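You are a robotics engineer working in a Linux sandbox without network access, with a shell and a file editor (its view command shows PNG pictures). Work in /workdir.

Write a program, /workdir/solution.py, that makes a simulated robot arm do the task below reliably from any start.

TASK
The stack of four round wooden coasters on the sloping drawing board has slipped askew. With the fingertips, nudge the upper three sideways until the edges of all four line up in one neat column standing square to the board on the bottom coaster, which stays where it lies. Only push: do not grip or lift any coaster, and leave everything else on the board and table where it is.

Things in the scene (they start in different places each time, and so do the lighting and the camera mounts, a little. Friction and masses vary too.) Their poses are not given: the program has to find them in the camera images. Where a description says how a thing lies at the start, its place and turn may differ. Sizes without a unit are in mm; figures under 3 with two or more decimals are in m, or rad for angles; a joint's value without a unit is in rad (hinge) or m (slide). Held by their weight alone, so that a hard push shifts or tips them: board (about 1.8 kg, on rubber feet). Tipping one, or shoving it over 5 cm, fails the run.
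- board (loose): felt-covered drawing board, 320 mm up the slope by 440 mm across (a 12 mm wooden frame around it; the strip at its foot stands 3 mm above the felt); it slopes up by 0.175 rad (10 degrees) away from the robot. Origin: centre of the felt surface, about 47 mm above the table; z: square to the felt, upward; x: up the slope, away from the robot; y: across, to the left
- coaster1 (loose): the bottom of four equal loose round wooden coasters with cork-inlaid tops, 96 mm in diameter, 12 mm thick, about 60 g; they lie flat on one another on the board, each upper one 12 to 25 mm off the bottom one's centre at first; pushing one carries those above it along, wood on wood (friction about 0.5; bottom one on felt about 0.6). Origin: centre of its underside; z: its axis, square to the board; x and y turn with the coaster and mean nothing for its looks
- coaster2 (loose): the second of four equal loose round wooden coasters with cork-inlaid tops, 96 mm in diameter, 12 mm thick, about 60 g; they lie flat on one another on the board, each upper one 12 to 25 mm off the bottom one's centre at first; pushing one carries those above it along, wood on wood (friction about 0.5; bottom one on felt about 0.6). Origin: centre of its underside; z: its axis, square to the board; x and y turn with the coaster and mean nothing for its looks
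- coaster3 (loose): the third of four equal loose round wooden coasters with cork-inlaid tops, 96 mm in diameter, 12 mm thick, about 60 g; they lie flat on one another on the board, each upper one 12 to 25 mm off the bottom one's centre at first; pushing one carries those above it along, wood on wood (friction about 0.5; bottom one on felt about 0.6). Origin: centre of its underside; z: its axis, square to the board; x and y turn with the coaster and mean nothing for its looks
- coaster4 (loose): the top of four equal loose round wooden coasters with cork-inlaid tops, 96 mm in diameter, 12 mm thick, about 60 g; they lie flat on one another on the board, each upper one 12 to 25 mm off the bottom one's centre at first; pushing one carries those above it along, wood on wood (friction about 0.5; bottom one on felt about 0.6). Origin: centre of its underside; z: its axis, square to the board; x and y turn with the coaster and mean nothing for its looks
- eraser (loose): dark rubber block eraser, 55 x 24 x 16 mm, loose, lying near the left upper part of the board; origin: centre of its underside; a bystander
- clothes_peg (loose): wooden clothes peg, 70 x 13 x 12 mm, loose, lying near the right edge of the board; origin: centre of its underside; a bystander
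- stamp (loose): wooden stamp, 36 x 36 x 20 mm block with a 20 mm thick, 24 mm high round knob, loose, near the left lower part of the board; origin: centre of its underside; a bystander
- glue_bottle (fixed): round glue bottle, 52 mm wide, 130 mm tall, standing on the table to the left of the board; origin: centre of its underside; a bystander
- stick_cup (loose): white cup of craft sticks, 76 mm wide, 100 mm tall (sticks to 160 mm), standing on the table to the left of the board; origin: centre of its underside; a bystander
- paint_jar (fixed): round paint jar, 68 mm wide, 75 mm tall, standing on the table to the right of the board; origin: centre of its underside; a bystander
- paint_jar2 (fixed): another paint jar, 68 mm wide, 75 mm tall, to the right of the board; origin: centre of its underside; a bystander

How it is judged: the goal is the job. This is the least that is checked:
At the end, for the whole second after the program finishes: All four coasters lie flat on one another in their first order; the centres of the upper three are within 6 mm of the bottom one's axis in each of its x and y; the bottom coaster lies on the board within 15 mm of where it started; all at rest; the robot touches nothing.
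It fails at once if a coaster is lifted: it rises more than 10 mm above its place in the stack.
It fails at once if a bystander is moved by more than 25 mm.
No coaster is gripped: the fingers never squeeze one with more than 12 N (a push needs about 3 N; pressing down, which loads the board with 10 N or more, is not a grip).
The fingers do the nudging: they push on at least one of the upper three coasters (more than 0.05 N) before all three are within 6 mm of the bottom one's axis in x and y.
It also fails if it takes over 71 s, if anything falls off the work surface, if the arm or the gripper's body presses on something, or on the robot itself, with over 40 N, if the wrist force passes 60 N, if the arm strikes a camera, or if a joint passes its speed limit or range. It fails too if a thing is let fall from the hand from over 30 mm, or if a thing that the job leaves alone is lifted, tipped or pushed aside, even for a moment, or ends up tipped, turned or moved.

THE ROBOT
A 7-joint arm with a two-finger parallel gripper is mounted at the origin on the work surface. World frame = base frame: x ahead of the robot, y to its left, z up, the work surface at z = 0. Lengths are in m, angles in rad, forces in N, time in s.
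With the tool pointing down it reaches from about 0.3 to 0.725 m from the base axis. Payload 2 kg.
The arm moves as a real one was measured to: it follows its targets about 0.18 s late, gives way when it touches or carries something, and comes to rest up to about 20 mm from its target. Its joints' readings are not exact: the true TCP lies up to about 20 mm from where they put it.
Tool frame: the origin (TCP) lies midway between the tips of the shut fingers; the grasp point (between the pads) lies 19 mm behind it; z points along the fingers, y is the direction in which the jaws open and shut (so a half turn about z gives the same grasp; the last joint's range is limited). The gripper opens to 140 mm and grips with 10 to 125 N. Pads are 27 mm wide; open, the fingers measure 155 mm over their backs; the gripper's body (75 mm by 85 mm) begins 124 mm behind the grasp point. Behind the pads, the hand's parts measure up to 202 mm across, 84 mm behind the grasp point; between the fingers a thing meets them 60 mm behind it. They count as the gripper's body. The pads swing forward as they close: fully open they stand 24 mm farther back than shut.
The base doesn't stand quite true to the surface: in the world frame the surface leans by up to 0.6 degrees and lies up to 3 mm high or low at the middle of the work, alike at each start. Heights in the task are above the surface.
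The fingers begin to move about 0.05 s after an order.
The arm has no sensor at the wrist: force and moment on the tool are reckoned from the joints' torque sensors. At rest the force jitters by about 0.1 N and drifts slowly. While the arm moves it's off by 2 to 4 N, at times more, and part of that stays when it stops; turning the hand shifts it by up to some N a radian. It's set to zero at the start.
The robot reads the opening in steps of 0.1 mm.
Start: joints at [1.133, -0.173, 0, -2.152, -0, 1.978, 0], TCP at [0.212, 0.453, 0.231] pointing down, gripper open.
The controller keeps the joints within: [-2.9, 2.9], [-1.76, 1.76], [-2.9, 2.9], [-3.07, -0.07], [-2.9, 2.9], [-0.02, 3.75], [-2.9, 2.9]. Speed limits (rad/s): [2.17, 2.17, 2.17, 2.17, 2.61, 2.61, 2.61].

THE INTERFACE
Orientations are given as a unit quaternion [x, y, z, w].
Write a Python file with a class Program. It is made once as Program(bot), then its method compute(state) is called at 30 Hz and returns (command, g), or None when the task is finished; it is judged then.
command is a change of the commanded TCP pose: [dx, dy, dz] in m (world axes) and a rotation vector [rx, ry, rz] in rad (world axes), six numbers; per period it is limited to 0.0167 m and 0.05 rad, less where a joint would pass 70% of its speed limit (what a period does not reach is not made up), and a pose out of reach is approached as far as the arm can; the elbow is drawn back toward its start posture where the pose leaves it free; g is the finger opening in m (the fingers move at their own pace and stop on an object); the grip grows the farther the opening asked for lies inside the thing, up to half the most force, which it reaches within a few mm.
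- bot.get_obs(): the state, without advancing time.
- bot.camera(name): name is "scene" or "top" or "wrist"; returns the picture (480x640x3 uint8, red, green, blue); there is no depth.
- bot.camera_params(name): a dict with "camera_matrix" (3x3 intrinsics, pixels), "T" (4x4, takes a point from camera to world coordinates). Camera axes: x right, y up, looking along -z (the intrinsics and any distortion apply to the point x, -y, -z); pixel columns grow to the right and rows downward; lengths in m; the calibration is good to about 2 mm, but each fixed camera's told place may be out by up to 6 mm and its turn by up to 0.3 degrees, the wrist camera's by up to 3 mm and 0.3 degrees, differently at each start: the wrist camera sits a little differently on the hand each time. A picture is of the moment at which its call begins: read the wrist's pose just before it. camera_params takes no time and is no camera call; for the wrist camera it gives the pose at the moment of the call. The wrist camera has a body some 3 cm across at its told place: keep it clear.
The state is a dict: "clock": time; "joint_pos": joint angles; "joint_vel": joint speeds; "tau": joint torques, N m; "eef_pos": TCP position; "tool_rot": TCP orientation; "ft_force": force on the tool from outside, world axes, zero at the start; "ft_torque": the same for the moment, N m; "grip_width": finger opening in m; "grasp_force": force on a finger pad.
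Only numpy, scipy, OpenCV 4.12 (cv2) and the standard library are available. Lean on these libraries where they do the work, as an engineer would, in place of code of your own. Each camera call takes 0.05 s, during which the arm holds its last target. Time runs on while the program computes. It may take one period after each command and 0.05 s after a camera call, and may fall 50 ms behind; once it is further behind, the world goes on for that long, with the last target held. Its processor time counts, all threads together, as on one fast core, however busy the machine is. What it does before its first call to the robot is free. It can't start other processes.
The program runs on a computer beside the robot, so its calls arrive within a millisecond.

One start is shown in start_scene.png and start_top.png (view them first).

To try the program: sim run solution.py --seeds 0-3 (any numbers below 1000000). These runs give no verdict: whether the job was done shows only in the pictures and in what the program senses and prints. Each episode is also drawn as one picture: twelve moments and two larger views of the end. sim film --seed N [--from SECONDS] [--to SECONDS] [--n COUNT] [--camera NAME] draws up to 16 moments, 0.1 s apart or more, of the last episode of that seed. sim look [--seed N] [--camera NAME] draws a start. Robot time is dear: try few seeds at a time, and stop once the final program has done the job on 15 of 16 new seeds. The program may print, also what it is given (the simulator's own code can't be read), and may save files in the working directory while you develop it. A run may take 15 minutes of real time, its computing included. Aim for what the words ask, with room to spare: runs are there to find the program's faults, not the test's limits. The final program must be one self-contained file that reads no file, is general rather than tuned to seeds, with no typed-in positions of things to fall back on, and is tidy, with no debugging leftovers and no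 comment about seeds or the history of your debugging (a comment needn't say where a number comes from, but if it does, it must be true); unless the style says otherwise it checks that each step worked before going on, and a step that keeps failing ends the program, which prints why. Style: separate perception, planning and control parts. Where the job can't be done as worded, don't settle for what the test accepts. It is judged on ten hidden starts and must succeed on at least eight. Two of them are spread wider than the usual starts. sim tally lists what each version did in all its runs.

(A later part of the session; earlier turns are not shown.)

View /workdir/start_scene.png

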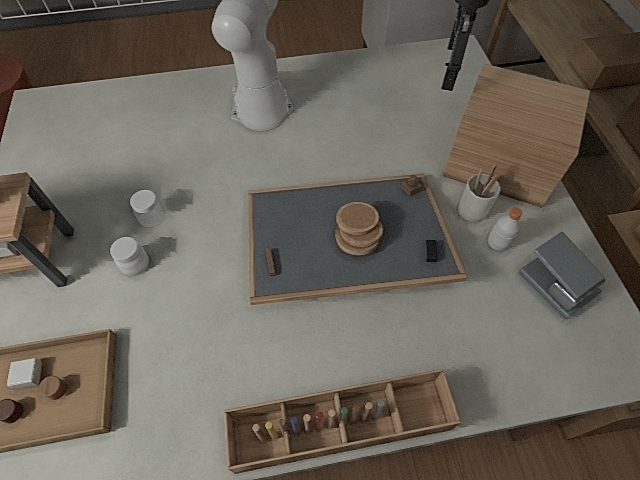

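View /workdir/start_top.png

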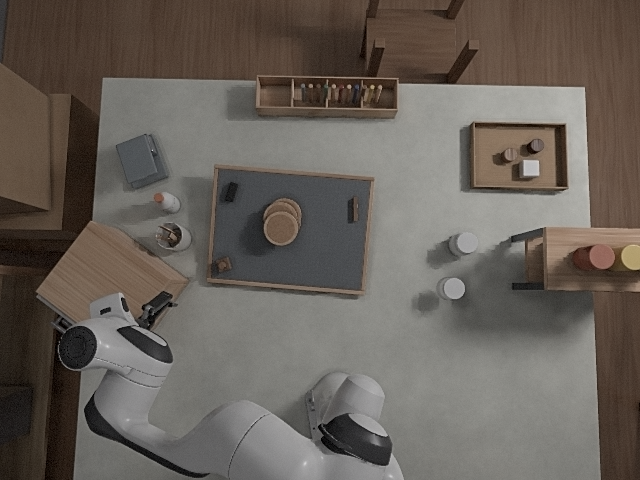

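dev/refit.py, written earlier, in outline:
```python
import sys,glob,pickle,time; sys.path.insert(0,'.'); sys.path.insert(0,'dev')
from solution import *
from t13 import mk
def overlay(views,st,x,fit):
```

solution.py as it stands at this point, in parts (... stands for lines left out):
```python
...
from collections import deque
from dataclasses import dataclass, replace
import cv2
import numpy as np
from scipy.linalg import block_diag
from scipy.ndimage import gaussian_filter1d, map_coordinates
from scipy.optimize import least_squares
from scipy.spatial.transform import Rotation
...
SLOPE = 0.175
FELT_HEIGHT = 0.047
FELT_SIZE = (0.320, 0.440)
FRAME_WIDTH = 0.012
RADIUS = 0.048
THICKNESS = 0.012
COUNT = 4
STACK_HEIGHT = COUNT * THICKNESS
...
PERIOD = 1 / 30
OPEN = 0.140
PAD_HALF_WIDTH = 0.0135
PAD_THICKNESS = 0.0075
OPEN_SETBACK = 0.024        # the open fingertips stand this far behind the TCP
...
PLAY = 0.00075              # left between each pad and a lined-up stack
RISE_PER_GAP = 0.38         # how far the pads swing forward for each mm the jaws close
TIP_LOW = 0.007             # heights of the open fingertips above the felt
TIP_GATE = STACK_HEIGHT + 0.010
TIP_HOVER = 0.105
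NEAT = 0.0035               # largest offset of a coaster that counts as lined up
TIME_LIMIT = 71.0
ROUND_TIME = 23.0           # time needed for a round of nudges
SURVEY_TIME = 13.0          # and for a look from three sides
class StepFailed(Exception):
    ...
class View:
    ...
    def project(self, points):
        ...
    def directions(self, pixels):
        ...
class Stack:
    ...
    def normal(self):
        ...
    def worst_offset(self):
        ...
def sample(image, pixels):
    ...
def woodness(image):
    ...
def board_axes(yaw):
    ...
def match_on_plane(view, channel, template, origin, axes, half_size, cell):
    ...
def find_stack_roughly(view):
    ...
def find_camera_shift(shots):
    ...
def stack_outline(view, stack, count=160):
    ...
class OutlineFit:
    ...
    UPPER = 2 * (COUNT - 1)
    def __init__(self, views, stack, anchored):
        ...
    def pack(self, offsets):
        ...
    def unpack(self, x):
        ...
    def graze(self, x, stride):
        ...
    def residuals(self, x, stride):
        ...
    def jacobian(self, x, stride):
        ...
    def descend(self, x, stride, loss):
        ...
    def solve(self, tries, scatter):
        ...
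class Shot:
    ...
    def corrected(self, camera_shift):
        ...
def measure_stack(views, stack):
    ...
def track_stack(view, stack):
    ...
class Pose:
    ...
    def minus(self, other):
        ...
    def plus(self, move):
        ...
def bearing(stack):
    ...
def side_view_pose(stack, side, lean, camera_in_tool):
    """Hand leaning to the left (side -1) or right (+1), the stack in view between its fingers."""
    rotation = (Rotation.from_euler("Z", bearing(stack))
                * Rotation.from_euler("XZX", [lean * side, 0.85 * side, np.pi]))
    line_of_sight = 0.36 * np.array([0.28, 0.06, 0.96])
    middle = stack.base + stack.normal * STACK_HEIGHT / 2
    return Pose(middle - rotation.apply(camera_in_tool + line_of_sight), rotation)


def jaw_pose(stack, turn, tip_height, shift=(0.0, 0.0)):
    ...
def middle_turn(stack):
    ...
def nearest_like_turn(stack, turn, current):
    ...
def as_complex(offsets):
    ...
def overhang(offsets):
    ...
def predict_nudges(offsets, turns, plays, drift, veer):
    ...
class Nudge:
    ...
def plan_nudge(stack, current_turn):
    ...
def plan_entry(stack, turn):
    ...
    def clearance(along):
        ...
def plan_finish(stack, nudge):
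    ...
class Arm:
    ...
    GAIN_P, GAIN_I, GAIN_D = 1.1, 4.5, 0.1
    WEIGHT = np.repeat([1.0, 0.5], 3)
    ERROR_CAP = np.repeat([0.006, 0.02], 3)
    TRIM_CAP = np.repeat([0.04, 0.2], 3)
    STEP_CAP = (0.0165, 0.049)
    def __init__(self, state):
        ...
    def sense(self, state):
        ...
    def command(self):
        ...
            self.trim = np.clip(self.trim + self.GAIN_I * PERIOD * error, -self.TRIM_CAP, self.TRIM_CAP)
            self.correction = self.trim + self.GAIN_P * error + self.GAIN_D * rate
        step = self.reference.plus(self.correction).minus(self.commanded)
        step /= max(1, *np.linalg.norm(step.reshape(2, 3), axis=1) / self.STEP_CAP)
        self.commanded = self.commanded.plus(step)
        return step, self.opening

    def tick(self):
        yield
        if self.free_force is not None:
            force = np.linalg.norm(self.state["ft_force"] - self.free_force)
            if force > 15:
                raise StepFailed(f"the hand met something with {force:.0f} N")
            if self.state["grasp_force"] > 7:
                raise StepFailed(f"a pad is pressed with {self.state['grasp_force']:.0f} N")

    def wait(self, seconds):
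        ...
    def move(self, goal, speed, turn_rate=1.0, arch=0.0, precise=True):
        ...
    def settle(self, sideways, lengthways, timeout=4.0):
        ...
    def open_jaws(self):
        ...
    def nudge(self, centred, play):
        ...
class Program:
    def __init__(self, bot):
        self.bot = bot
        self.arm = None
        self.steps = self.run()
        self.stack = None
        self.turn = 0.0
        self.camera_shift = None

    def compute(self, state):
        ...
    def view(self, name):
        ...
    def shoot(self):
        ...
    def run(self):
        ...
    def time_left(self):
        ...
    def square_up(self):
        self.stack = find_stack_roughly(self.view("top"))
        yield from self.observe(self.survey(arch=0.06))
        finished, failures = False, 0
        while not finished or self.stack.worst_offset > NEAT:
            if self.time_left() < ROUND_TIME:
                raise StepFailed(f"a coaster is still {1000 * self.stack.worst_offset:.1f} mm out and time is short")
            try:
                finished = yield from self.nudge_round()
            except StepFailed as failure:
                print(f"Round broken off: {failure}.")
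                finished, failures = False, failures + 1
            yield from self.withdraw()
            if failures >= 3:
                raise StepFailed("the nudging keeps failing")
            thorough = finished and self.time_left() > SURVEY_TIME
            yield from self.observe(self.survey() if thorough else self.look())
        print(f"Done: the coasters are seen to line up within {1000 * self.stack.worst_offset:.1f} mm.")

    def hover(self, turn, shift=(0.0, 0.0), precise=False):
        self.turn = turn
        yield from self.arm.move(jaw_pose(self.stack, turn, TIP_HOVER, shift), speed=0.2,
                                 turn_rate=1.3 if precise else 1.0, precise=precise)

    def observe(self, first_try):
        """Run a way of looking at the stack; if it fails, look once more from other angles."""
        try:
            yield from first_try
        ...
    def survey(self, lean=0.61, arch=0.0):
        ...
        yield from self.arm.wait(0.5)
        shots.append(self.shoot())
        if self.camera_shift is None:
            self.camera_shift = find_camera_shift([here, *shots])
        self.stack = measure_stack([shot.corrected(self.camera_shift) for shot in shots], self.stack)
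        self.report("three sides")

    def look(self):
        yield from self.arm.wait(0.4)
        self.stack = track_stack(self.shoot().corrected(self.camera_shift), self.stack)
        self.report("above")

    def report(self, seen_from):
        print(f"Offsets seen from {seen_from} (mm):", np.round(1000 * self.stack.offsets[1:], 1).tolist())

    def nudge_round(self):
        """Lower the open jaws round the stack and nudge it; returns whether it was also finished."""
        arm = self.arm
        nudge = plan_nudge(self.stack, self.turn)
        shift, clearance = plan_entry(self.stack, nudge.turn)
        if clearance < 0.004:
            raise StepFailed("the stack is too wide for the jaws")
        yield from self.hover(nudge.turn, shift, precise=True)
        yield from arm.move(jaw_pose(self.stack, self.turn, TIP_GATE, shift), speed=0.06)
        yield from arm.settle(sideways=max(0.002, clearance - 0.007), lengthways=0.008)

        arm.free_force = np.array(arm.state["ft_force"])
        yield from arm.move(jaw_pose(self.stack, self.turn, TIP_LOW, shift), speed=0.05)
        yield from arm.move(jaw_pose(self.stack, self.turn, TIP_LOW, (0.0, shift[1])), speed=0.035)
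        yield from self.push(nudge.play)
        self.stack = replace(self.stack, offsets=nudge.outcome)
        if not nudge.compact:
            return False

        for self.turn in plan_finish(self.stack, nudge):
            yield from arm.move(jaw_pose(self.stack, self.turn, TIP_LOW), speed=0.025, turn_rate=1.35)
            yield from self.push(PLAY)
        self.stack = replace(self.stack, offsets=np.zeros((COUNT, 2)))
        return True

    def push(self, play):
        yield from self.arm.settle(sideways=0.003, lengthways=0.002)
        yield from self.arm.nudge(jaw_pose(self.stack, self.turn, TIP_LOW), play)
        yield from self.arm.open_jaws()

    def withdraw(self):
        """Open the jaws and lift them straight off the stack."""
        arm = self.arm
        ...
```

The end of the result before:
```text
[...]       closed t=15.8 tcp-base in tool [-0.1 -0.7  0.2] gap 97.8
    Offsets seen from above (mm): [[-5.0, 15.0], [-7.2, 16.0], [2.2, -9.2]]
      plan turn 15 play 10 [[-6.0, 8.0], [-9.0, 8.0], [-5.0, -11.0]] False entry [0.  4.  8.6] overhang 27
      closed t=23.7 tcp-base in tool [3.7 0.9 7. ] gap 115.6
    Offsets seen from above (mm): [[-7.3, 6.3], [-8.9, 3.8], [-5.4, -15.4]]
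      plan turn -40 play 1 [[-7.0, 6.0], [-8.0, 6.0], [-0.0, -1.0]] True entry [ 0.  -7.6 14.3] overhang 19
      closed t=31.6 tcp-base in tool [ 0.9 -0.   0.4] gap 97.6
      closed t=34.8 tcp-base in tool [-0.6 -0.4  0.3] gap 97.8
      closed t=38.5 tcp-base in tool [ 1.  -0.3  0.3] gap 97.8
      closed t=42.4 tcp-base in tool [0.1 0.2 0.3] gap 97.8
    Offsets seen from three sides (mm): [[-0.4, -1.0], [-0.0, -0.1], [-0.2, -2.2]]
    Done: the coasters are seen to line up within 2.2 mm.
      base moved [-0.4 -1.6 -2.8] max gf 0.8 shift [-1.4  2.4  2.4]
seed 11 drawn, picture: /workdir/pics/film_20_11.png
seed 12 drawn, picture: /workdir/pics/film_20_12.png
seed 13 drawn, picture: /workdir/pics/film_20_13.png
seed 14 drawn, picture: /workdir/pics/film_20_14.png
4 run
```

```bash
cd /workdir; cat > dev/by.py <<'E'
import sys; sys.path.insert(0,'dev')
from refit import *
ims=[]
for f in sorted(glob.glob('data/r_*'))[1:]:
    log,views,stacks,extra=pickle.load(open(f,'rb')); v=mk(views[0]).view; B=stacks[0][1]; b=stacks[0][3]
    if len(stacks)>1: b=b-B[:,:2]@stacks[1][2].mean(0)
    a=np.arange(.2,-.2,-.00125); c=np.arange(.32,-.28,-.00125); P=b+.01*B[:,2]+a[:,None,None]*B[:,0]+c[None,:,None]*B[:,1]
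    im=cv2.remap(v.image[...,::-1].copy(),v.project(P).astype(np.float32),None,cv2.INTER_CUBIC); im=cv2.convertScaleAbs(im,alpha=1.5)
    for r in (.08,.1): cv2.circle(im,(256,160),int(r/.00125),(0,255,0))
    ims.append(im)
ims+=[ims[0]*0]*(-len(ims)%4); cv2.imwrite('m.png',np.vstack([np.hstack(ims[i:i+4]) for i in range(0,len(ims),4)]))
E
python3 dev/by.py
```

View /workdir/m.png

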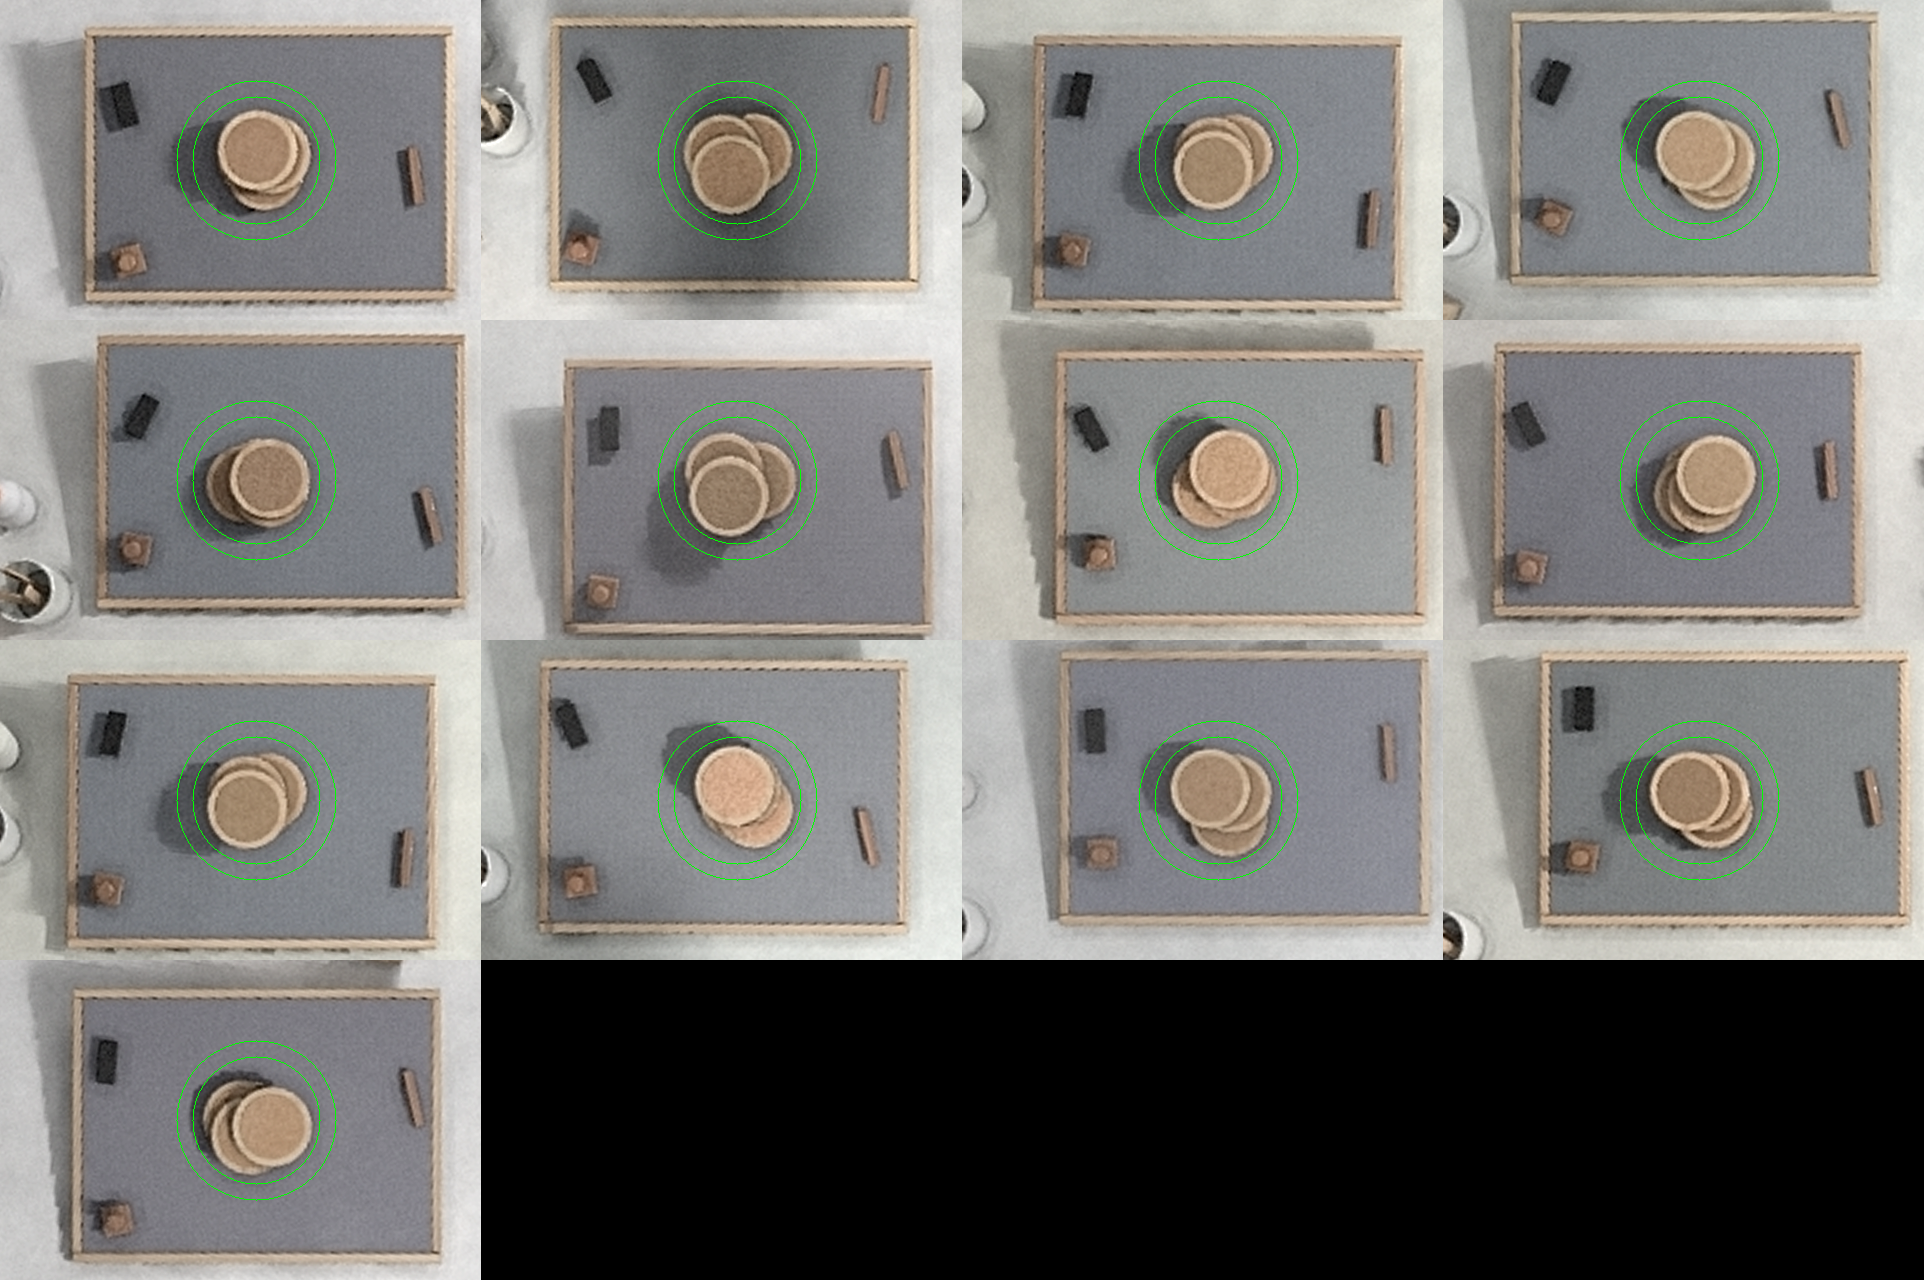

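```bash
cd /workdir; python3 - <<'E'
s=open('solution.py').read()
s=s.replace("line_of_sight = 0.36 *","line_of_sight = 0.38 *").replace("lean=0.61","lean=0.57").replace("lean=0.48","lean=0.45")
s=s.replace('''        for self.turn in plan_finish(self.stack, nudge):
            yield from arm.move(jaw_pose(self.stack, self.turn, TIP_LOW)''','''        for turn in plan_finish(self.stack, nudge):
            self.turn = turn
            yield from arm.move(jaw_pose(self.stack, turn, TIP_LOW)''')
s=s.replace("        finished, failures = False, 0\n","        first_base = self.stack.base\n        finished, failures = False, 0\n")
s=s.replace('''        print(f"Done: the coasters are seen to line up within {1000 * self.stack.worst_offset:.1f} mm.")
''','''        print(f"Done: the coasters are seen to line up within {1000 * self.stack.worst_offset:.1f} mm.")
        if thorough:
            moved = np.linalg.norm((self.stack.base - first_base) @ self.stack.axes[:, :2])
            print(f"The bottom one is seen {1000 * moved:.1f} mm from where it lay.")
''')
s=s.replace('''    def hover(self, turn, shift=(0.0, 0.0), precise=False):
        self.turn = turn
''','''    def hover(self, turn, shift=(0.0, 0.0), precise=False):
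        """Bring the open jaws above the stack."""
        self.turn = turn
''')
s=s.replace('''    def look(self):
''','''    def look(self):
        """Look straight down from the hover and update the upper coasters."""
''').replace('''    def push(self, play):
''','''    def push(self, play):
        """One nudge at the present turn, ending with the jaws open."""
''').replace('''    def tick(self):
''','''    def tick(self):
        """Let one period pass; near the stack, stop at any force well beyond a push."""
''')
s=s.replace("""        self.stack = None
        self.turn = 0.0
""","""        self.stack = None
        self.turn = 0.0             # of the hand about the board's normal
""")
open('solution.py','w').write(s)
E
cat solution.py; awk 'length>120' solution.py
```

```text
"""Square up a slipped stack of four coasters on a sloping board.

The open jaws are lowered round the stack, square to the board and centred on the
bottom coaster, and narrowed, at most to a gap 1.5 mm wider than a coaster.  Each finger
pushes in whatever sticks out on its side; no coaster is ever held between the two.

Sliding coasters also drift downhill and roll off the pads, which can topple a ragged
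stack.  So each large nudge is chosen with a model of that drift and followed by a fresh
look.  Once the stack is compact, the jaws stay down and finish along and across the slope.

Parts: perception (pictures to geometry), planning (geometry to poses), control (poses
to commands) and the task sequence.
"""
from collections import deque
from dataclasses import dataclass, replace

import cv2
import numpy as np
from scipy.linalg import block_diag
from scipy.ndimage import gaussian_filter1d, map_coordinates
from scipy.optimize import least_squares
from scipy.spatial.transform import Rotation

# The scene (m, rad).
SLOPE = 0.175
FELT_HEIGHT = 0.047
FELT_SIZE = (0.320, 0.440)
FRAME_WIDTH = 0.012
RADIUS = 0.048
THICKNESS = 0.012
COUNT = 4
STACK_HEIGHT = COUNT * THICKNESS

# The robot.
PERIOD = 1 / 30
OPEN = 0.140
PAD_HALF_WIDTH = 0.0135
PAD_THICKNESS = 0.0075
OPEN_SETBACK = 0.024        # the open fingertips stand this far behind the TCP

# The job.
PLAY = 0.00075              # left between each pad and a lined-up stack
RISE_PER_GAP = 0.38         # how far the pads swing forward for each mm the jaws close
TIP_LOW = 0.007             # heights of the open fingertips above the felt
TIP_GATE = STACK_HEIGHT + 0.010
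TIP_HOVER = 0.105
NEAT = 0.0035               # largest offset of a coaster that counts as lined up
TIME_LIMIT = 71.0
ROUND_TIME = 23.0           # time needed for a round of nudges
SURVEY_TIME = 13.0          # and for a look from three sides


class StepFailed(Exception):
    """A step did not do what it should; the message says why."""


# ---------------------------------------------------------------- perception

@dataclass
class View:
    """A picture with its camera's intrinsics and pose."""
    image: np.ndarray
    matrix: np.ndarray
    pose: np.ndarray

    def project(self, points):
        cam = (points - self.pose[:3, 3]) @ self.pose[:3, :3]
        return cam[..., :2] / cam[..., 2:] * [-1, 1] * np.diag(self.matrix)[:2] + self.matrix[:2, 2]

    def directions(self, pixels):
        xy = (pixels - self.matrix[:2, 2]) / np.diag(self.matrix)[:2] * [1, -1]
        return np.c_[xy, -np.ones(len(xy))] @ self.pose[:3, :3].T


@dataclass
class Stack:
    """The stack as last seen."""
    axes: np.ndarray        # the board's axes, as columns
    base: np.ndarray        # centre of the bottom coaster's underside, world frame
    offsets: np.ndarray     # each coaster's centre from the bottom one's, in the board's x and y

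    @property
    def normal(self):
        return self.axes[:, 2]

    @property
    def worst_offset(self):
        return np.linalg.norm(self.offsets, axis=1).max()


def sample(image, pixels):
    return map_coordinates(image, [pixels[..., 1], pixels[..., 0]], order=1, mode="nearest")


def woodness(image):
    """Red over blue, nearly independent of the light: high on wood and cork, low on felt."""
    rgb = cv2.GaussianBlur(image.astype(np.float32), (0, 0), 0.8)
    return (rgb[..., 0] - rgb[..., 2]) / (rgb[..., 0] + rgb[..., 2] + 10)


def board_axes(yaw):
    return Rotation.from_euler("ZY", [yaw, -SLOPE]).as_matrix()


def match_on_plane(view, channel, template, origin, axes, half_size, cell):
    """Score and place of a template's best match on the plane through origin."""
    x, y = (np.arange(-half, half + cell / 2, cell) for half in half_size)
    grid = origin + x[:, None, None] * axes[:, 0] + y[None, :, None] * axes[:, 1]
    flat = cv2.remap(channel, view.project(grid).astype(np.float32), None, cv2.INTER_LINEAR)
    _, score, _, (col, row) = cv2.minMaxLoc(cv2.matchTemplate(flat, template, cv2.TM_CCOEFF_NORMED))
    return score, grid[row + template.shape[0] // 2, col + template.shape[1] // 2]


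def find_stack_roughly(view):
    """Find the board by its wooden frame in the top picture, then the stack on it."""
    wood = woodness(view.image)
    strips = np.minimum(cv2.morphologyEx(wood, cv2.MORPH_TOPHAT, np.ones((13, 13))), 0.07)
    cell = 0.004
    strip = round(FRAME_WIDTH / cell)
    felt = np.zeros([round(size / cell) + 1 for size in FELT_SIZE], np.float32)
    frame = np.pad(np.pad(felt, strip, constant_values=1), strip)

    eye = view.pose[:3, 3]
    centre, yaw = view.directions(view.matrix[None, :2, 2])[0] + eye, 0.0
    for span, step, half_size in ((0.8, 0.04, (0.45, 0.65)), (0.04, 0.008, (0.22, 0.28))):
        centre = eye + (centre - eye) * (FELT_HEIGHT - eye[2]) / (centre[2] - eye[2])
        matches = [(*match_on_plane(view, strips, frame, centre, board_axes(turn), half_size, cell), turn)
                   for turn in yaw + np.arange(-span, span + step / 2, step)]
        score, centre, yaw = max(matches, key=lambda match: match[0])
    if score < 0.35:
        raise StepFailed("the board is not to be seen in the top picture")

    axes = board_axes(yaw)
    size = 2 * round(1.15 * RADIUS / cell) + 1
    disc = np.pad(cv2.getStructuringElement(cv2.MORPH_ELLIPSE, (size, size)), 3).astype(np.float32)
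    lift = axes[:, 2] * STACK_HEIGHT / 2
    score, middle = match_on_plane(view, wood, disc, centre + lift, axes, np.divide(FELT_SIZE, 2), cell)
    if score < 0.5:
        raise StepFailed("no stack is to be seen on the board")
    return Stack(axes, middle - lift, np.zeros((COUNT, 2)))


def find_camera_shift(shots):
    """The wrist camera's true place less its told one, in the tool frame.

    The edges of the open pads are fitted to the mean of the pictures, in which the
    fingers stay sharp while the backgrounds blend.
    """
    grey = np.mean([np.log(shot.view.image.mean(axis=2) + 10) for shot in shots], axis=0)
    grey = cv2.GaussianBlur(grey, (0, 0), 0.8)
    near, far, inner, outer = -PAD_HALF_WIDTH, PAD_HALF_WIDTH, OPEN / 2, OPEN / 2 + PAD_THICKNESS
    tip, back = -OPEN_SETBACK, -OPEN_SETBACK - 0.025
    corners = np.array([[near, outer, back], [near, outer, tip], [near, inner, tip],
                        [far, inner, tip], [far, inner, back]])
    view = shots[0].view
    in_tool = View(None, view.matrix, np.linalg.inv(shots[0].tool) @ view.pose)

    points, outward = [], []
    for side in (1, -1):
        pad = corners * [1, side, 1]
        for start, end, count in zip(pad, pad[1:], (8, 6, 16, 8)):
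            du, dv = in_tool.project(end) - in_tool.project(start)
            points.extend(start + np.linspace(0.15, 0.85, count)[:, None] * (end - start))
            outward.extend([side * np.array([dv, -du]) / np.hypot(du, dv)] * count)
    points, outward = np.array(points), np.array(outward)

    shift = np.zeros(3)
    for span, steps in ((0.005, 15), (0.0007, 7)):
        shifts = shift + span * (np.indices((steps,) * 3).reshape(3, -1).T * 2 / (steps - 1) - 1)
        pixels = in_tool.project(points - shifts[:, None])
        contrast = (sample(grey, pixels + outward) - sample(grey, pixels - outward)).mean(axis=1)
        shift = shifts[contrast.argmax()]
    if contrast.max() < 0.08:
        raise StepFailed("the fingertips are not to be seen in the wrist pictures")
    return shift


def stack_outline(view, stack, count=160):
    """Points on the stack's outline against the felt, in pixels."""
    middle = stack.base + stack.normal * STACK_HEIGHT / 2
    centre = view.project(middle)
    scale = view.matrix[0, 0] / np.linalg.norm(middle - view.pose[:3, 3])
    left, top = np.maximum(centre - 0.11 * scale, 0).astype(int)
    right, bottom = (centre + 0.11 * scale).astype(int)
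    wood = np.clip((woodness(view.image)[top:bottom, left:right] + 0.15) * 600, 0, 255)
    split, _ = cv2.threshold(wood.astype(np.uint8), 0, 1, cv2.THRESH_OTSU)
    felt = np.median(wood[wood <= split])
    mask = (wood > felt + 0.75 * (split - felt)).astype(np.uint8)       # glare pales the wood
    size = 2 * int(0.012 * scale) + 1
    mask = cv2.morphologyEx(mask, cv2.MORPH_OPEN, cv2.getStructuringElement(cv2.MORPH_ELLIPSE, (size, size)))
    contours, _ = cv2.findContours(mask, cv2.RETR_EXTERNAL, cv2.CHAIN_APPROX_NONE, offset=(left, top))
    around = [c for c in contours if cv2.pointPolygonTest(c, tuple(centre), False) > 0]
    if not around:
        raise StepFailed("the stack is not where expected in the wrist picture")

    # Move each point along its normal to where the colour changes fastest.
    points = gaussian_filter1d(around[0][:, 0].astype(float), 3, axis=0, mode="wrap")
    tangent = np.roll(points, -1, axis=0) - np.roll(points, 1, axis=0)
    normal = tangent[:, ::-1] * [-1, 1] / np.linalg.norm(tangent, axis=1, keepdims=True)
    along = np.linspace(-4, 4, 33)
    colour = cv2.GaussianBlur(view.image[..., 0].astype(np.float32) - view.image[..., 2], (0, 0), 1.0)
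    profile = sample(colour, points[:, None] + along[:, None] * normal[:, None])
    fall = -np.gradient(gaussian_filter1d(profile, 1.5, axis=0, mode="wrap"), axis=1)
    weight = np.maximum(fall - 0.6 * fall.max(axis=1, keepdims=True), 1e-9)
    points += (weight @ along / weight.sum(axis=1))[:, None] * normal
    return points[np.linspace(0, len(points), count, endpoint=False).astype(int)]


class OutlineFit:
    """Fits four stacked discs to the stack's outlines in several views.

    Every ray through an outline must graze the stack.  The unknowns, in mm, are the upper
    coasters' offsets and, since the arm's readings err differently at each pose, the
    place of the stack's base in each view.
    """
    UPPER = 2 * (COUNT - 1)

    def __init__(self, views, stack, anchored):
        self.stack, self.views = stack, len(views)
        eyes, slopes, owner = [], [], []
        for index, view in enumerate(views):
            rays = view.directions(stack_outline(view, stack)) @ stack.axes
            slopes.append(rays[:, :2] / -rays[:, 2:])
            eyes += [1000 * (view.pose[:3, 3] - stack.base) @ stack.axes] * len(rays)
            owner += [index] * len(rays)
        self.eyes, self.slopes, self.owner = np.array(eyes), np.vstack(slopes), np.array(owner)

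        # Priors: a hidden coaster is where it was expected, and the views roughly agree,
        # or, if anchored, the base has stayed in its known place.
        agreement = 2 * np.eye(self.views) if anchored else 0.05 * (np.eye(self.views) - 1 / self.views)
        self.prior = block_diag(0.05 * np.eye(self.UPPER), np.kron(agreement, np.eye(3)))
        self.expected = self.pack(stack.offsets)

    def pack(self, offsets):
        return np.r_[1000 * offsets[1:].ravel(), np.zeros(3 * self.views)]

    def unpack(self, x):
        return np.r_[0, 0, x[:self.UPPER]].reshape(-1, 2), x[self.UPPER:].reshape(-1, 3)

    def graze(self, x, stride):
        """For each ray: the nearest coaster and the vector from its axis to the ray."""
        offsets, bases = self.unpack(x)
        eyes, slopes = (self.eyes - bases[self.owner])[::stride], self.slopes[::stride, None]
        half = 500 * THICKNESS
        drop = eyes[:, 2:] - half * (2 * np.arange(COUNT) + 1)
        apart = eyes[:, None, :2] + slopes * drop[..., None] - offsets
        further = np.clip(-(apart * slopes).sum(axis=2) / (slopes ** 2).sum(axis=2), -half, half)
        apart += further[..., None] * slopes
        nearest = (apart ** 2).sum(axis=2).argmin(axis=1)
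        return nearest, apart[np.arange(len(apart)), nearest]

    def residuals(self, x, stride):
        miss = np.linalg.norm(self.graze(x, stride)[1], axis=1) - 1000 * RADIUS
        return np.r_[miss, self.prior @ (x - self.expected)]

    def jacobian(self, x, stride):
        nearest, apart = self.graze(x, stride)
        inward = -apart / np.linalg.norm(apart, axis=1, keepdims=True)
        rows = np.arange(len(apart))
        by_offset, by_base = np.zeros((len(rows), COUNT, 2)), np.zeros((len(rows), self.views, 3))
        by_offset[rows, nearest] = inward
        by_base[rows, self.owner[::stride]] = np.c_[inward, (inward * self.slopes[::stride]).sum(axis=1)]
        return np.vstack([np.c_[by_offset[:, 1:].reshape(len(rows), -1), by_base.reshape(len(rows), -1)],
                          self.prior])

    def descend(self, x, stride, loss):
        return least_squares(self.residuals, x, self.jacobian, args=(stride,), loss=loss,
                             f_scale=0.5, ftol=1e-3, max_nfev=25)

    def solve(self, tries, scatter):
        """The best fit from guesses scattered about the expected offsets, placed as in the last view."""
        guesses = self.stack.offsets + np.random.default_rng(0).normal(0, scatter, (tries, COUNT, 2))
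        rough = [self.descend(self.pack(offsets), 4, "soft_l1") for offsets in (self.stack.offsets, *guesses)]
        rough.sort(key=lambda fit: fit.cost)
        best = min((self.descend(fit.x, 1, "cauchy") for fit in rough[:4]), key=lambda fit: fit.cost)
        close = np.abs(best.fun[:len(self.owner)]) < 1.0
        shares = close.reshape(self.views, -1).mean(axis=1)
        if shares.mean() < 0.7 or shares.min() < 0.4:
            raise StepFailed(f"four stacked coasters explain only {shares.min():.0%} of the outline seen")
        offsets, bases = self.unpack(best.x / 1000)
        return Stack(self.stack.axes, self.stack.base + self.stack.axes @ bases[-1], offsets)


@dataclass
class Shot:
    """A wrist picture with the tool's pose at that moment."""
    view: View
    tool: np.ndarray

    def corrected(self, camera_shift):
        pose = self.view.pose.copy()
        pose[:3, 3] += self.tool[:3, :3] @ camera_shift
        return View(self.view.image, self.view.matrix, pose)


def measure_stack(views, stack):
    """Find the base and all offsets from several sides."""
    return OutlineFit(views, stack, anchored=False).solve(tries=40, scatter=0.012)


def track_stack(view, stack):
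    """Update the expected offsets from one overhead view, in which the base may be hidden."""
    seen = OutlineFit([view], stack, anchored=True).solve(tries=12, scatter=0.006)
    return replace(stack, offsets=seen.offsets)


# ------------------------------------------------------------------ planning

@dataclass
class Pose:
    position: np.ndarray
    rotation: Rotation

    def minus(self, other):
        """The six-number move that takes the other pose to this one."""
        return np.r_[self.position - other.position, (self.rotation * other.rotation.inv()).as_rotvec()]

    def plus(self, move):
        return Pose(self.position + move[:3], Rotation.from_rotvec(move[3:]) * self.rotation)


def bearing(stack):
    return np.arctan2(stack.base[1], stack.base[0])


def side_view_pose(stack, side, lean, camera_in_tool):
    """Hand leaning to the left (side -1) or right (+1), the stack in view between its fingers."""
    rotation = (Rotation.from_euler("Z", bearing(stack))
< truncated lines 329-381 >
...    along, across = jaws[:, k].real, jaws[:, k].imag
            contact = np.clip(along, -PAD_HALF_WIDTH, PAD_HALF_WIDTH)
            limit = room + RADIUS - np.sqrt(np.maximum(RADIUS ** 2 - (along - contact) ** 2, 0))
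            push = np.clip(across, -limit, limit) - across
            sideways = veer * (jaws[:, k:].real.mean(axis=1) - contact) / RADIUS - drift * np.cos(turns)
            jaws[:, k:] += (np.abs(push) * sideways + 1j * push)[:, None]
            slid += np.abs(push)
        worst = np.maximum(worst, overhang(jaws * heading))
    return jaws * heading, worst, slid


@dataclass
class Nudge:
    turn: float
    play: float             # coasters are pushed to within this of the bottom one's axis
    outcome: np.ndarray     # the offsets expected after it
    compact: bool           # whether the open jaws can then safely turn round the stack


def plan_nudge(stack, current_turn):
    """The nudge that fits the jaws, does not endanger the stack and leaves it most compact."""
    offsets = as_complex(stack.offsets)
    turns, plays = (grid.ravel() for grid in np.meshgrid(np.radians(np.arange(-90, 90, 5)),
                                                         PLAY + np.linspace(0, 0.018, 7)))
    outcomes, worst, slid = predict_nudges(offsets, turns, plays, drift=0.5, veer=0.7)
    for drift in (0.2, 0.9):            # the friction is not known
        worst = np.maximum(worst, predict_nudges(offsets, turns, plays, drift, veer=1.3)[1])
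    reach = np.abs(outcomes).max(axis=1)
    clearance = OPEN / 2 - RADIUS - np.ptp((offsets / np.exp(1j * turns)[:, None]).imag, axis=1) / 2
    cost = (reach + np.abs(outcomes).mean(axis=1)
            + 3 * np.maximum(worst - max(overhang(offsets), 0.034), 0)
            + np.maximum(0.006 - clearance, 0) + 10 * np.maximum(0.003 - clearance, 0))
    best = cost.argmin()
    doubt = 0.006 + slid[best] * (0.15 + 0.25 * abs(np.cos(turns[best])))
    return Nudge(nearest_like_turn(stack, turns[best], current_turn), plays[best],
                 np.c_[outcomes[best].real, outcomes[best].imag], reach[best] + doubt < OPEN / 2 - RADIUS)


def plan_entry(stack, turn):
    """Where to lower the jaws: midway across the stack, and off to one end if it is wide.

    Returns the shift from the bottom coaster's axis and the pads' clearance there.
    """
    jaws = as_complex(stack.offsets) / np.exp(1j * turn)
    across = (jaws.imag.min() + jaws.imag.max()) / 2

    def clearance(along):
        beside = np.maximum(np.abs(jaws.real - along) - PAD_HALF_WIDTH, 0)
        return np.hypot(beside, OPEN / 2 - np.abs(jaws.imag - across)).min() - RADIUS

    along = max(np.linspace(-0.06, 0.06, 25), key=lambda s: min(clearance(s), 0.006) - 0.01 * abs(s))
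    return (along, across), clearance(along)


def plan_finish(stack, nudge):
    """Turns for the last nudges: along the slope, across it, and along it to take up the drift."""
    headings = [np.pi / 2, 0.0, np.pi / 2]
    if nudge.play <= PLAY and abs(np.cos(nudge.turn)) < 0.3:
        headings.pop(0)
    turns = [nudge.turn]
    for heading in headings:
        turns.append(nearest_like_turn(stack, heading, turns[-1]))
    return turns[1:]


# ------------------------------------------------------------------- control

class Arm:
    """Leads the tool along a reference pose; motions are generators, one period a step.

    Joint friction stops the arm short of its target, so the command is corrected by
    feedback on the gap between the measured pose and a suitably late copy of the reference.
    """
    GAIN_P, GAIN_I, GAIN_D = 1.1, 4.5, 0.1
    WEIGHT = np.repeat([1.0, 0.5], 3)
    ERROR_CAP = np.repeat([0.006, 0.02], 3)
    TRIM_CAP = np.repeat([0.04, 0.2], 3)
    STEP_CAP = (0.0165, 0.049)

    def __init__(self, state):
        self.sense(state)
        self.reference = self.commanded = self.expected = self.pose
        self.history = deque([self.pose] * 4, maxlen=4)
        self.error, self.trim, self.correction = np.zeros((3, 6))
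        self.precise = False        # the feedback rests during fast moves
        self.opening = OPEN
        self.free_force = None      # the force reading in free air, while contact is watched for

    def sense(self, state):
        self.state = state
        self.pose = Pose(np.array(state["eef_pos"]), Rotation.from_quat(state["tool_rot"]))

    def command(self):
        self.expected = self.expected.plus(0.3 * self.history[0].minus(self.expected))
        self.history.append(self.reference)
        error = np.clip(self.expected.minus(self.pose), -self.ERROR_CAP, self.ERROR_CAP) * self.WEIGHT
        rate, self.error = (error - self.error) / PERIOD, error
        if self.precise:
            self.trim = np.clip(self.trim + self.GAIN_I * PERIOD * error, -self.TRIM_CAP, self.TRIM_CAP)
            self.correction = self.trim + self.GAIN_P * error + self.GAIN_D * rate
        step = self.reference.plus(self.correction).minus(self.commanded)
        step /= max(1, *np.linalg.norm(step.reshape(2, 3), axis=1) / self.STEP_CAP)
        self.commanded = self.commanded.plus(step)
        return step, self.opening

    def tick(self):
        """Let one period pass; near the stack, stop at any force well beyond a push."""
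        yield
        if self.free_force is not None:
            force = np.linalg.norm(self.state["ft_force"] - self.free_force)
            if force > 15:
                raise StepFailed(f"the hand met something with {force:.0f} N")
            if self.state["grasp_force"] > 7:
                raise StepFailed(f"a pad is pressed with {self.state['grasp_force']:.0f} N")

    def wait(self, seconds):
        for _ in range(round(seconds / PERIOD)):
            yield from self.tick()

    def move(self, goal, speed, turn_rate=1.0, arch=0.0, precise=True):
        """Move smoothly to the goal within the given peak speeds, arching upward on the way."""
        start, way = self.reference, goal.minus(self.reference)
        seconds = 1.5 * max(np.linalg.norm(way[:3]) / speed, np.linalg.norm(way[3:]) / turn_rate, 0.1)
        self.precise = precise
        for time in np.linspace(0, 1, round(seconds / PERIOD) + 1)[1:]:
            done = time * time * (3 - 2 * time)
            self.reference = start.plus(done * way + [0, 0, 4 * arch * done * (1 - done), 0, 0, 0])
            yield from self.tick()

    def settle(self, sideways, lengthways, timeout=4.0):
        """Wait until the tool stays this near the reference, across its fingers and along them."""
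        self.precise, steady = True, 0
        for _ in range(round(timeout / PERIOD)):
            off, twist = self.reference.rotation.inv().apply(self.reference.minus(self.pose).reshape(2, 3))
            near = np.hypot(*off[:2]) < sideways and abs(off[2]) < lengthways and np.linalg.norm(twist) < 0.04
            steady = steady + 1 if near else 0
            if steady >= 3:
                return
            yield from self.tick()
        raise StepFailed(f"the arm stays {1000 * np.linalg.norm(off):.0f} mm off its target")

    def open_jaws(self):
        self.opening = OPEN
        for _ in range(round(2 / PERIOD)):
            if self.state["grip_width"] > OPEN - 0.002:
                return
            yield from self.tick()
        raise StepFailed("the jaws do not open")

    def nudge(self, centred, play):
        """Narrow the jaws about the centred pose, leaving this play on each side of a coaster.

        Closing pads swing down and would tip an overhanging coaster, so the hand rises
        and the jaws close only as far as it has risen.  They also hold back while the
        hand is off centre, so as not to shove the bottom coaster.
        """
        _, across, down = centred.rotation.as_matrix().T
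        final_gap = 2 * (RADIUS + play)
        height = RISE_PER_GAP * (OPEN - final_gap) + 0.0015
        rise = self.move(Pose(centred.position - height * down, centred.rotation), speed=0.015)
        for _ in range(round(5 / PERIOD)):
            if self.state["grip_width"] < final_gap + 0.0004:
                return
            off = self.pose.position - centred.position
            gap = max(final_gap, OPEN + off @ down / RISE_PER_GAP, final_gap + 2 * (abs(off @ across) - 0.001))
            self.opening = np.clip(gap, self.opening - 0.05 * PERIOD, self.opening)
            next(rise, None)
            yield from self.tick()
        raise StepFailed(f"the jaws stopped at {1000 * self.state['grip_width']:.0f} mm")


# ---------------------------------------------------------------------- task

class Program:
    def __init__(self, bot):
        self.bot = bot
        self.arm = None
        self.steps = self.run()
        self.stack = None
        self.turn = 0.0             # of the hand about the board's normal
        self.camera_shift = None

    def compute(self, state):
        self.arm = self.arm or Arm(state)
        self.arm.sense(state)
        try:
            next(self.steps)
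        except StopIteration:
            return None
        return self.arm.command()

    def view(self, name):
        params = self.bot.camera_params(name)
        return View(self.bot.camera(name), np.array(params["camera_matrix"]), np.array(params["T"]))

    def shoot(self):
        state = self.bot.get_obs()
        tool = np.eye(4)
        tool[:3, :3], tool[:3, 3] = Rotation.from_quat(state["tool_rot"]).as_matrix(), state["eef_pos"]
        return Shot(self.view("wrist"), tool)

    def run(self):
        try:
            yield from self.square_up()
        except StepFailed as failure:
            print(f"Giving up: {failure}.")

    def time_left(self):
        return TIME_LIMIT - self.arm.state["clock"]

    def square_up(self):
        self.stack = find_stack_roughly(self.view("top"))
        yield from self.observe(self.survey(arch=0.06))
        first_base = self.stack.base
        finished, failures = False, 0
        while not finished or self.stack.worst_offset > NEAT:
            if self.time_left() < ROUND_TIME:
                raise StepFailed(f"a coaster is still {1000 * self.stack.worst_offset:.1f} mm out and time is short")
            try:
                finished = yield from self.nudge_round()
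            except StepFailed as failure:
                print(f"Round broken off: {failure}.")
                finished, failures = False, failures + 1
            yield from self.withdraw()
            if failures >= 3:
                raise StepFailed("the nudging keeps failing")
            thorough = finished and self.time_left() > SURVEY_TIME
            yield from self.observe(self.survey() if thorough else self.look())
        print(f"Done: the coasters are seen to line up within {1000 * self.stack.worst_offset:.1f} mm.")
        if thorough:
            moved = np.linalg.norm((self.stack.base - first_base) @ self.stack.axes[:, :2])
            print(f"The bottom one is seen {1000 * moved:.1f} mm from where it lay.")

    def hover(self, turn, shift=(0.0, 0.0), precise=False):
        """Bring the open jaws above the stack."""
        self.turn = turn
        yield from self.arm.move(jaw_pose(self.stack, turn, TIP_HOVER, shift), speed=0.2,
                                 turn_rate=1.3 if precise else 1.0, precise=precise)

    def observe(self, first_try):
        """Run a way of looking at the stack; if it fails, look once more from other angles."""
        try:
            yield from first_try
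        except StepFailed as failure:
            if self.time_left() < SURVEY_TIME:
                raise
            print(f"Looking again: {failure}.")
            yield from self.survey(lean=0.45)

    def survey(self, lean=0.57, arch=0.0):
        """Look from the left, from the right and from above, and measure all four coasters."""
        here = self.shoot()
        camera_in_tool = (np.linalg.inv(here.tool) @ here.view.pose)[:3, 3]
        shots = []
        for side, lift in ((-1, arch), (1, 0.0)):
            yield from self.arm.move(side_view_pose(self.stack, side, lean, camera_in_tool), speed=0.25,
                                     turn_rate=1.1, arch=lift, precise=False)
            yield from self.arm.wait(0.5)
            shots.append(self.shoot())
            yield from self.hover(middle_turn(self.stack))
        yield from self.arm.wait(0.5)
        shots.append(self.shoot())
        if self.camera_shift is None:
            self.camera_shift = find_camera_shift([here, *shots])
        self.stack = measure_stack([shot.corrected(self.camera_shift) for shot in shots], self.stack)
        self.report("three sides")

    def look(self):
        """Look straight down from the hover and update the upper coasters."""
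        yield from self.arm.wait(0.4)
        self.stack = track_stack(self.shoot().corrected(self.camera_shift), self.stack)
        self.report("above")

    def report(self, seen_from):
        print(f"Offsets seen from {seen_from} (mm):", np.round(1000 * self.stack.offsets[1:], 1).tolist())

    def nudge_round(self):
        """Lower the open jaws round the stack and nudge it; returns whether it was also finished."""
        arm = self.arm
        nudge = plan_nudge(self.stack, self.turn)
        shift, clearance = plan_entry(self.stack, nudge.turn)
        if clearance < 0.004:
            raise StepFailed("the stack is too wide for the jaws")
        yield from self.hover(nudge.turn, shift, precise=True)
        yield from arm.move(jaw_pose(self.stack, self.turn, TIP_GATE, shift), speed=0.06)
        yield from arm.settle(sideways=max(0.002, clearance - 0.007), lengthways=0.008)

        arm.free_force = np.array(arm.state["ft_force"])
        yield from arm.move(jaw_pose(self.stack, self.turn, TIP_LOW, shift), speed=0.05)
        yield from arm.move(jaw_pose(self.stack, self.turn, TIP_LOW, (0.0, shift[1])), speed=0.035)
        yield from self.push(nudge.play)
        self.stack = replace(self.stack, offsets=nudge.outcome)
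        if not nudge.compact:
            return False

        for turn in plan_finish(self.stack, nudge):
            self.turn = turn
            yield from arm.move(jaw_pose(self.stack, turn, TIP_LOW), speed=0.025, turn_rate=1.35)
            yield from self.push(PLAY)
        self.stack = replace(self.stack, offsets=np.zeros((COUNT, 2)))
        return True

    def push(self, play):
        """One nudge at the present turn, ending with the jaws open."""
        yield from self.arm.settle(sideways=0.003, lengthways=0.002)
        yield from self.arm.nudge(jaw_pose(self.stack, self.turn, TIP_LOW), play)
        yield from self.arm.open_jaws()

    def withdraw(self):
        """Open the jaws and lift them straight off the stack."""
        arm = self.arm
        arm.free_force = None
        yield from arm.open_jaws()
        above = jaw_pose(self.stack, self.turn, TIP_HOVER)
        lift = (above.position - arm.reference.position) @ self.stack.normal
        yield from arm.move(arm.reference.plus(np.r_[lift * self.stack.normal, 0, 0, 0]), speed=0.1)
```

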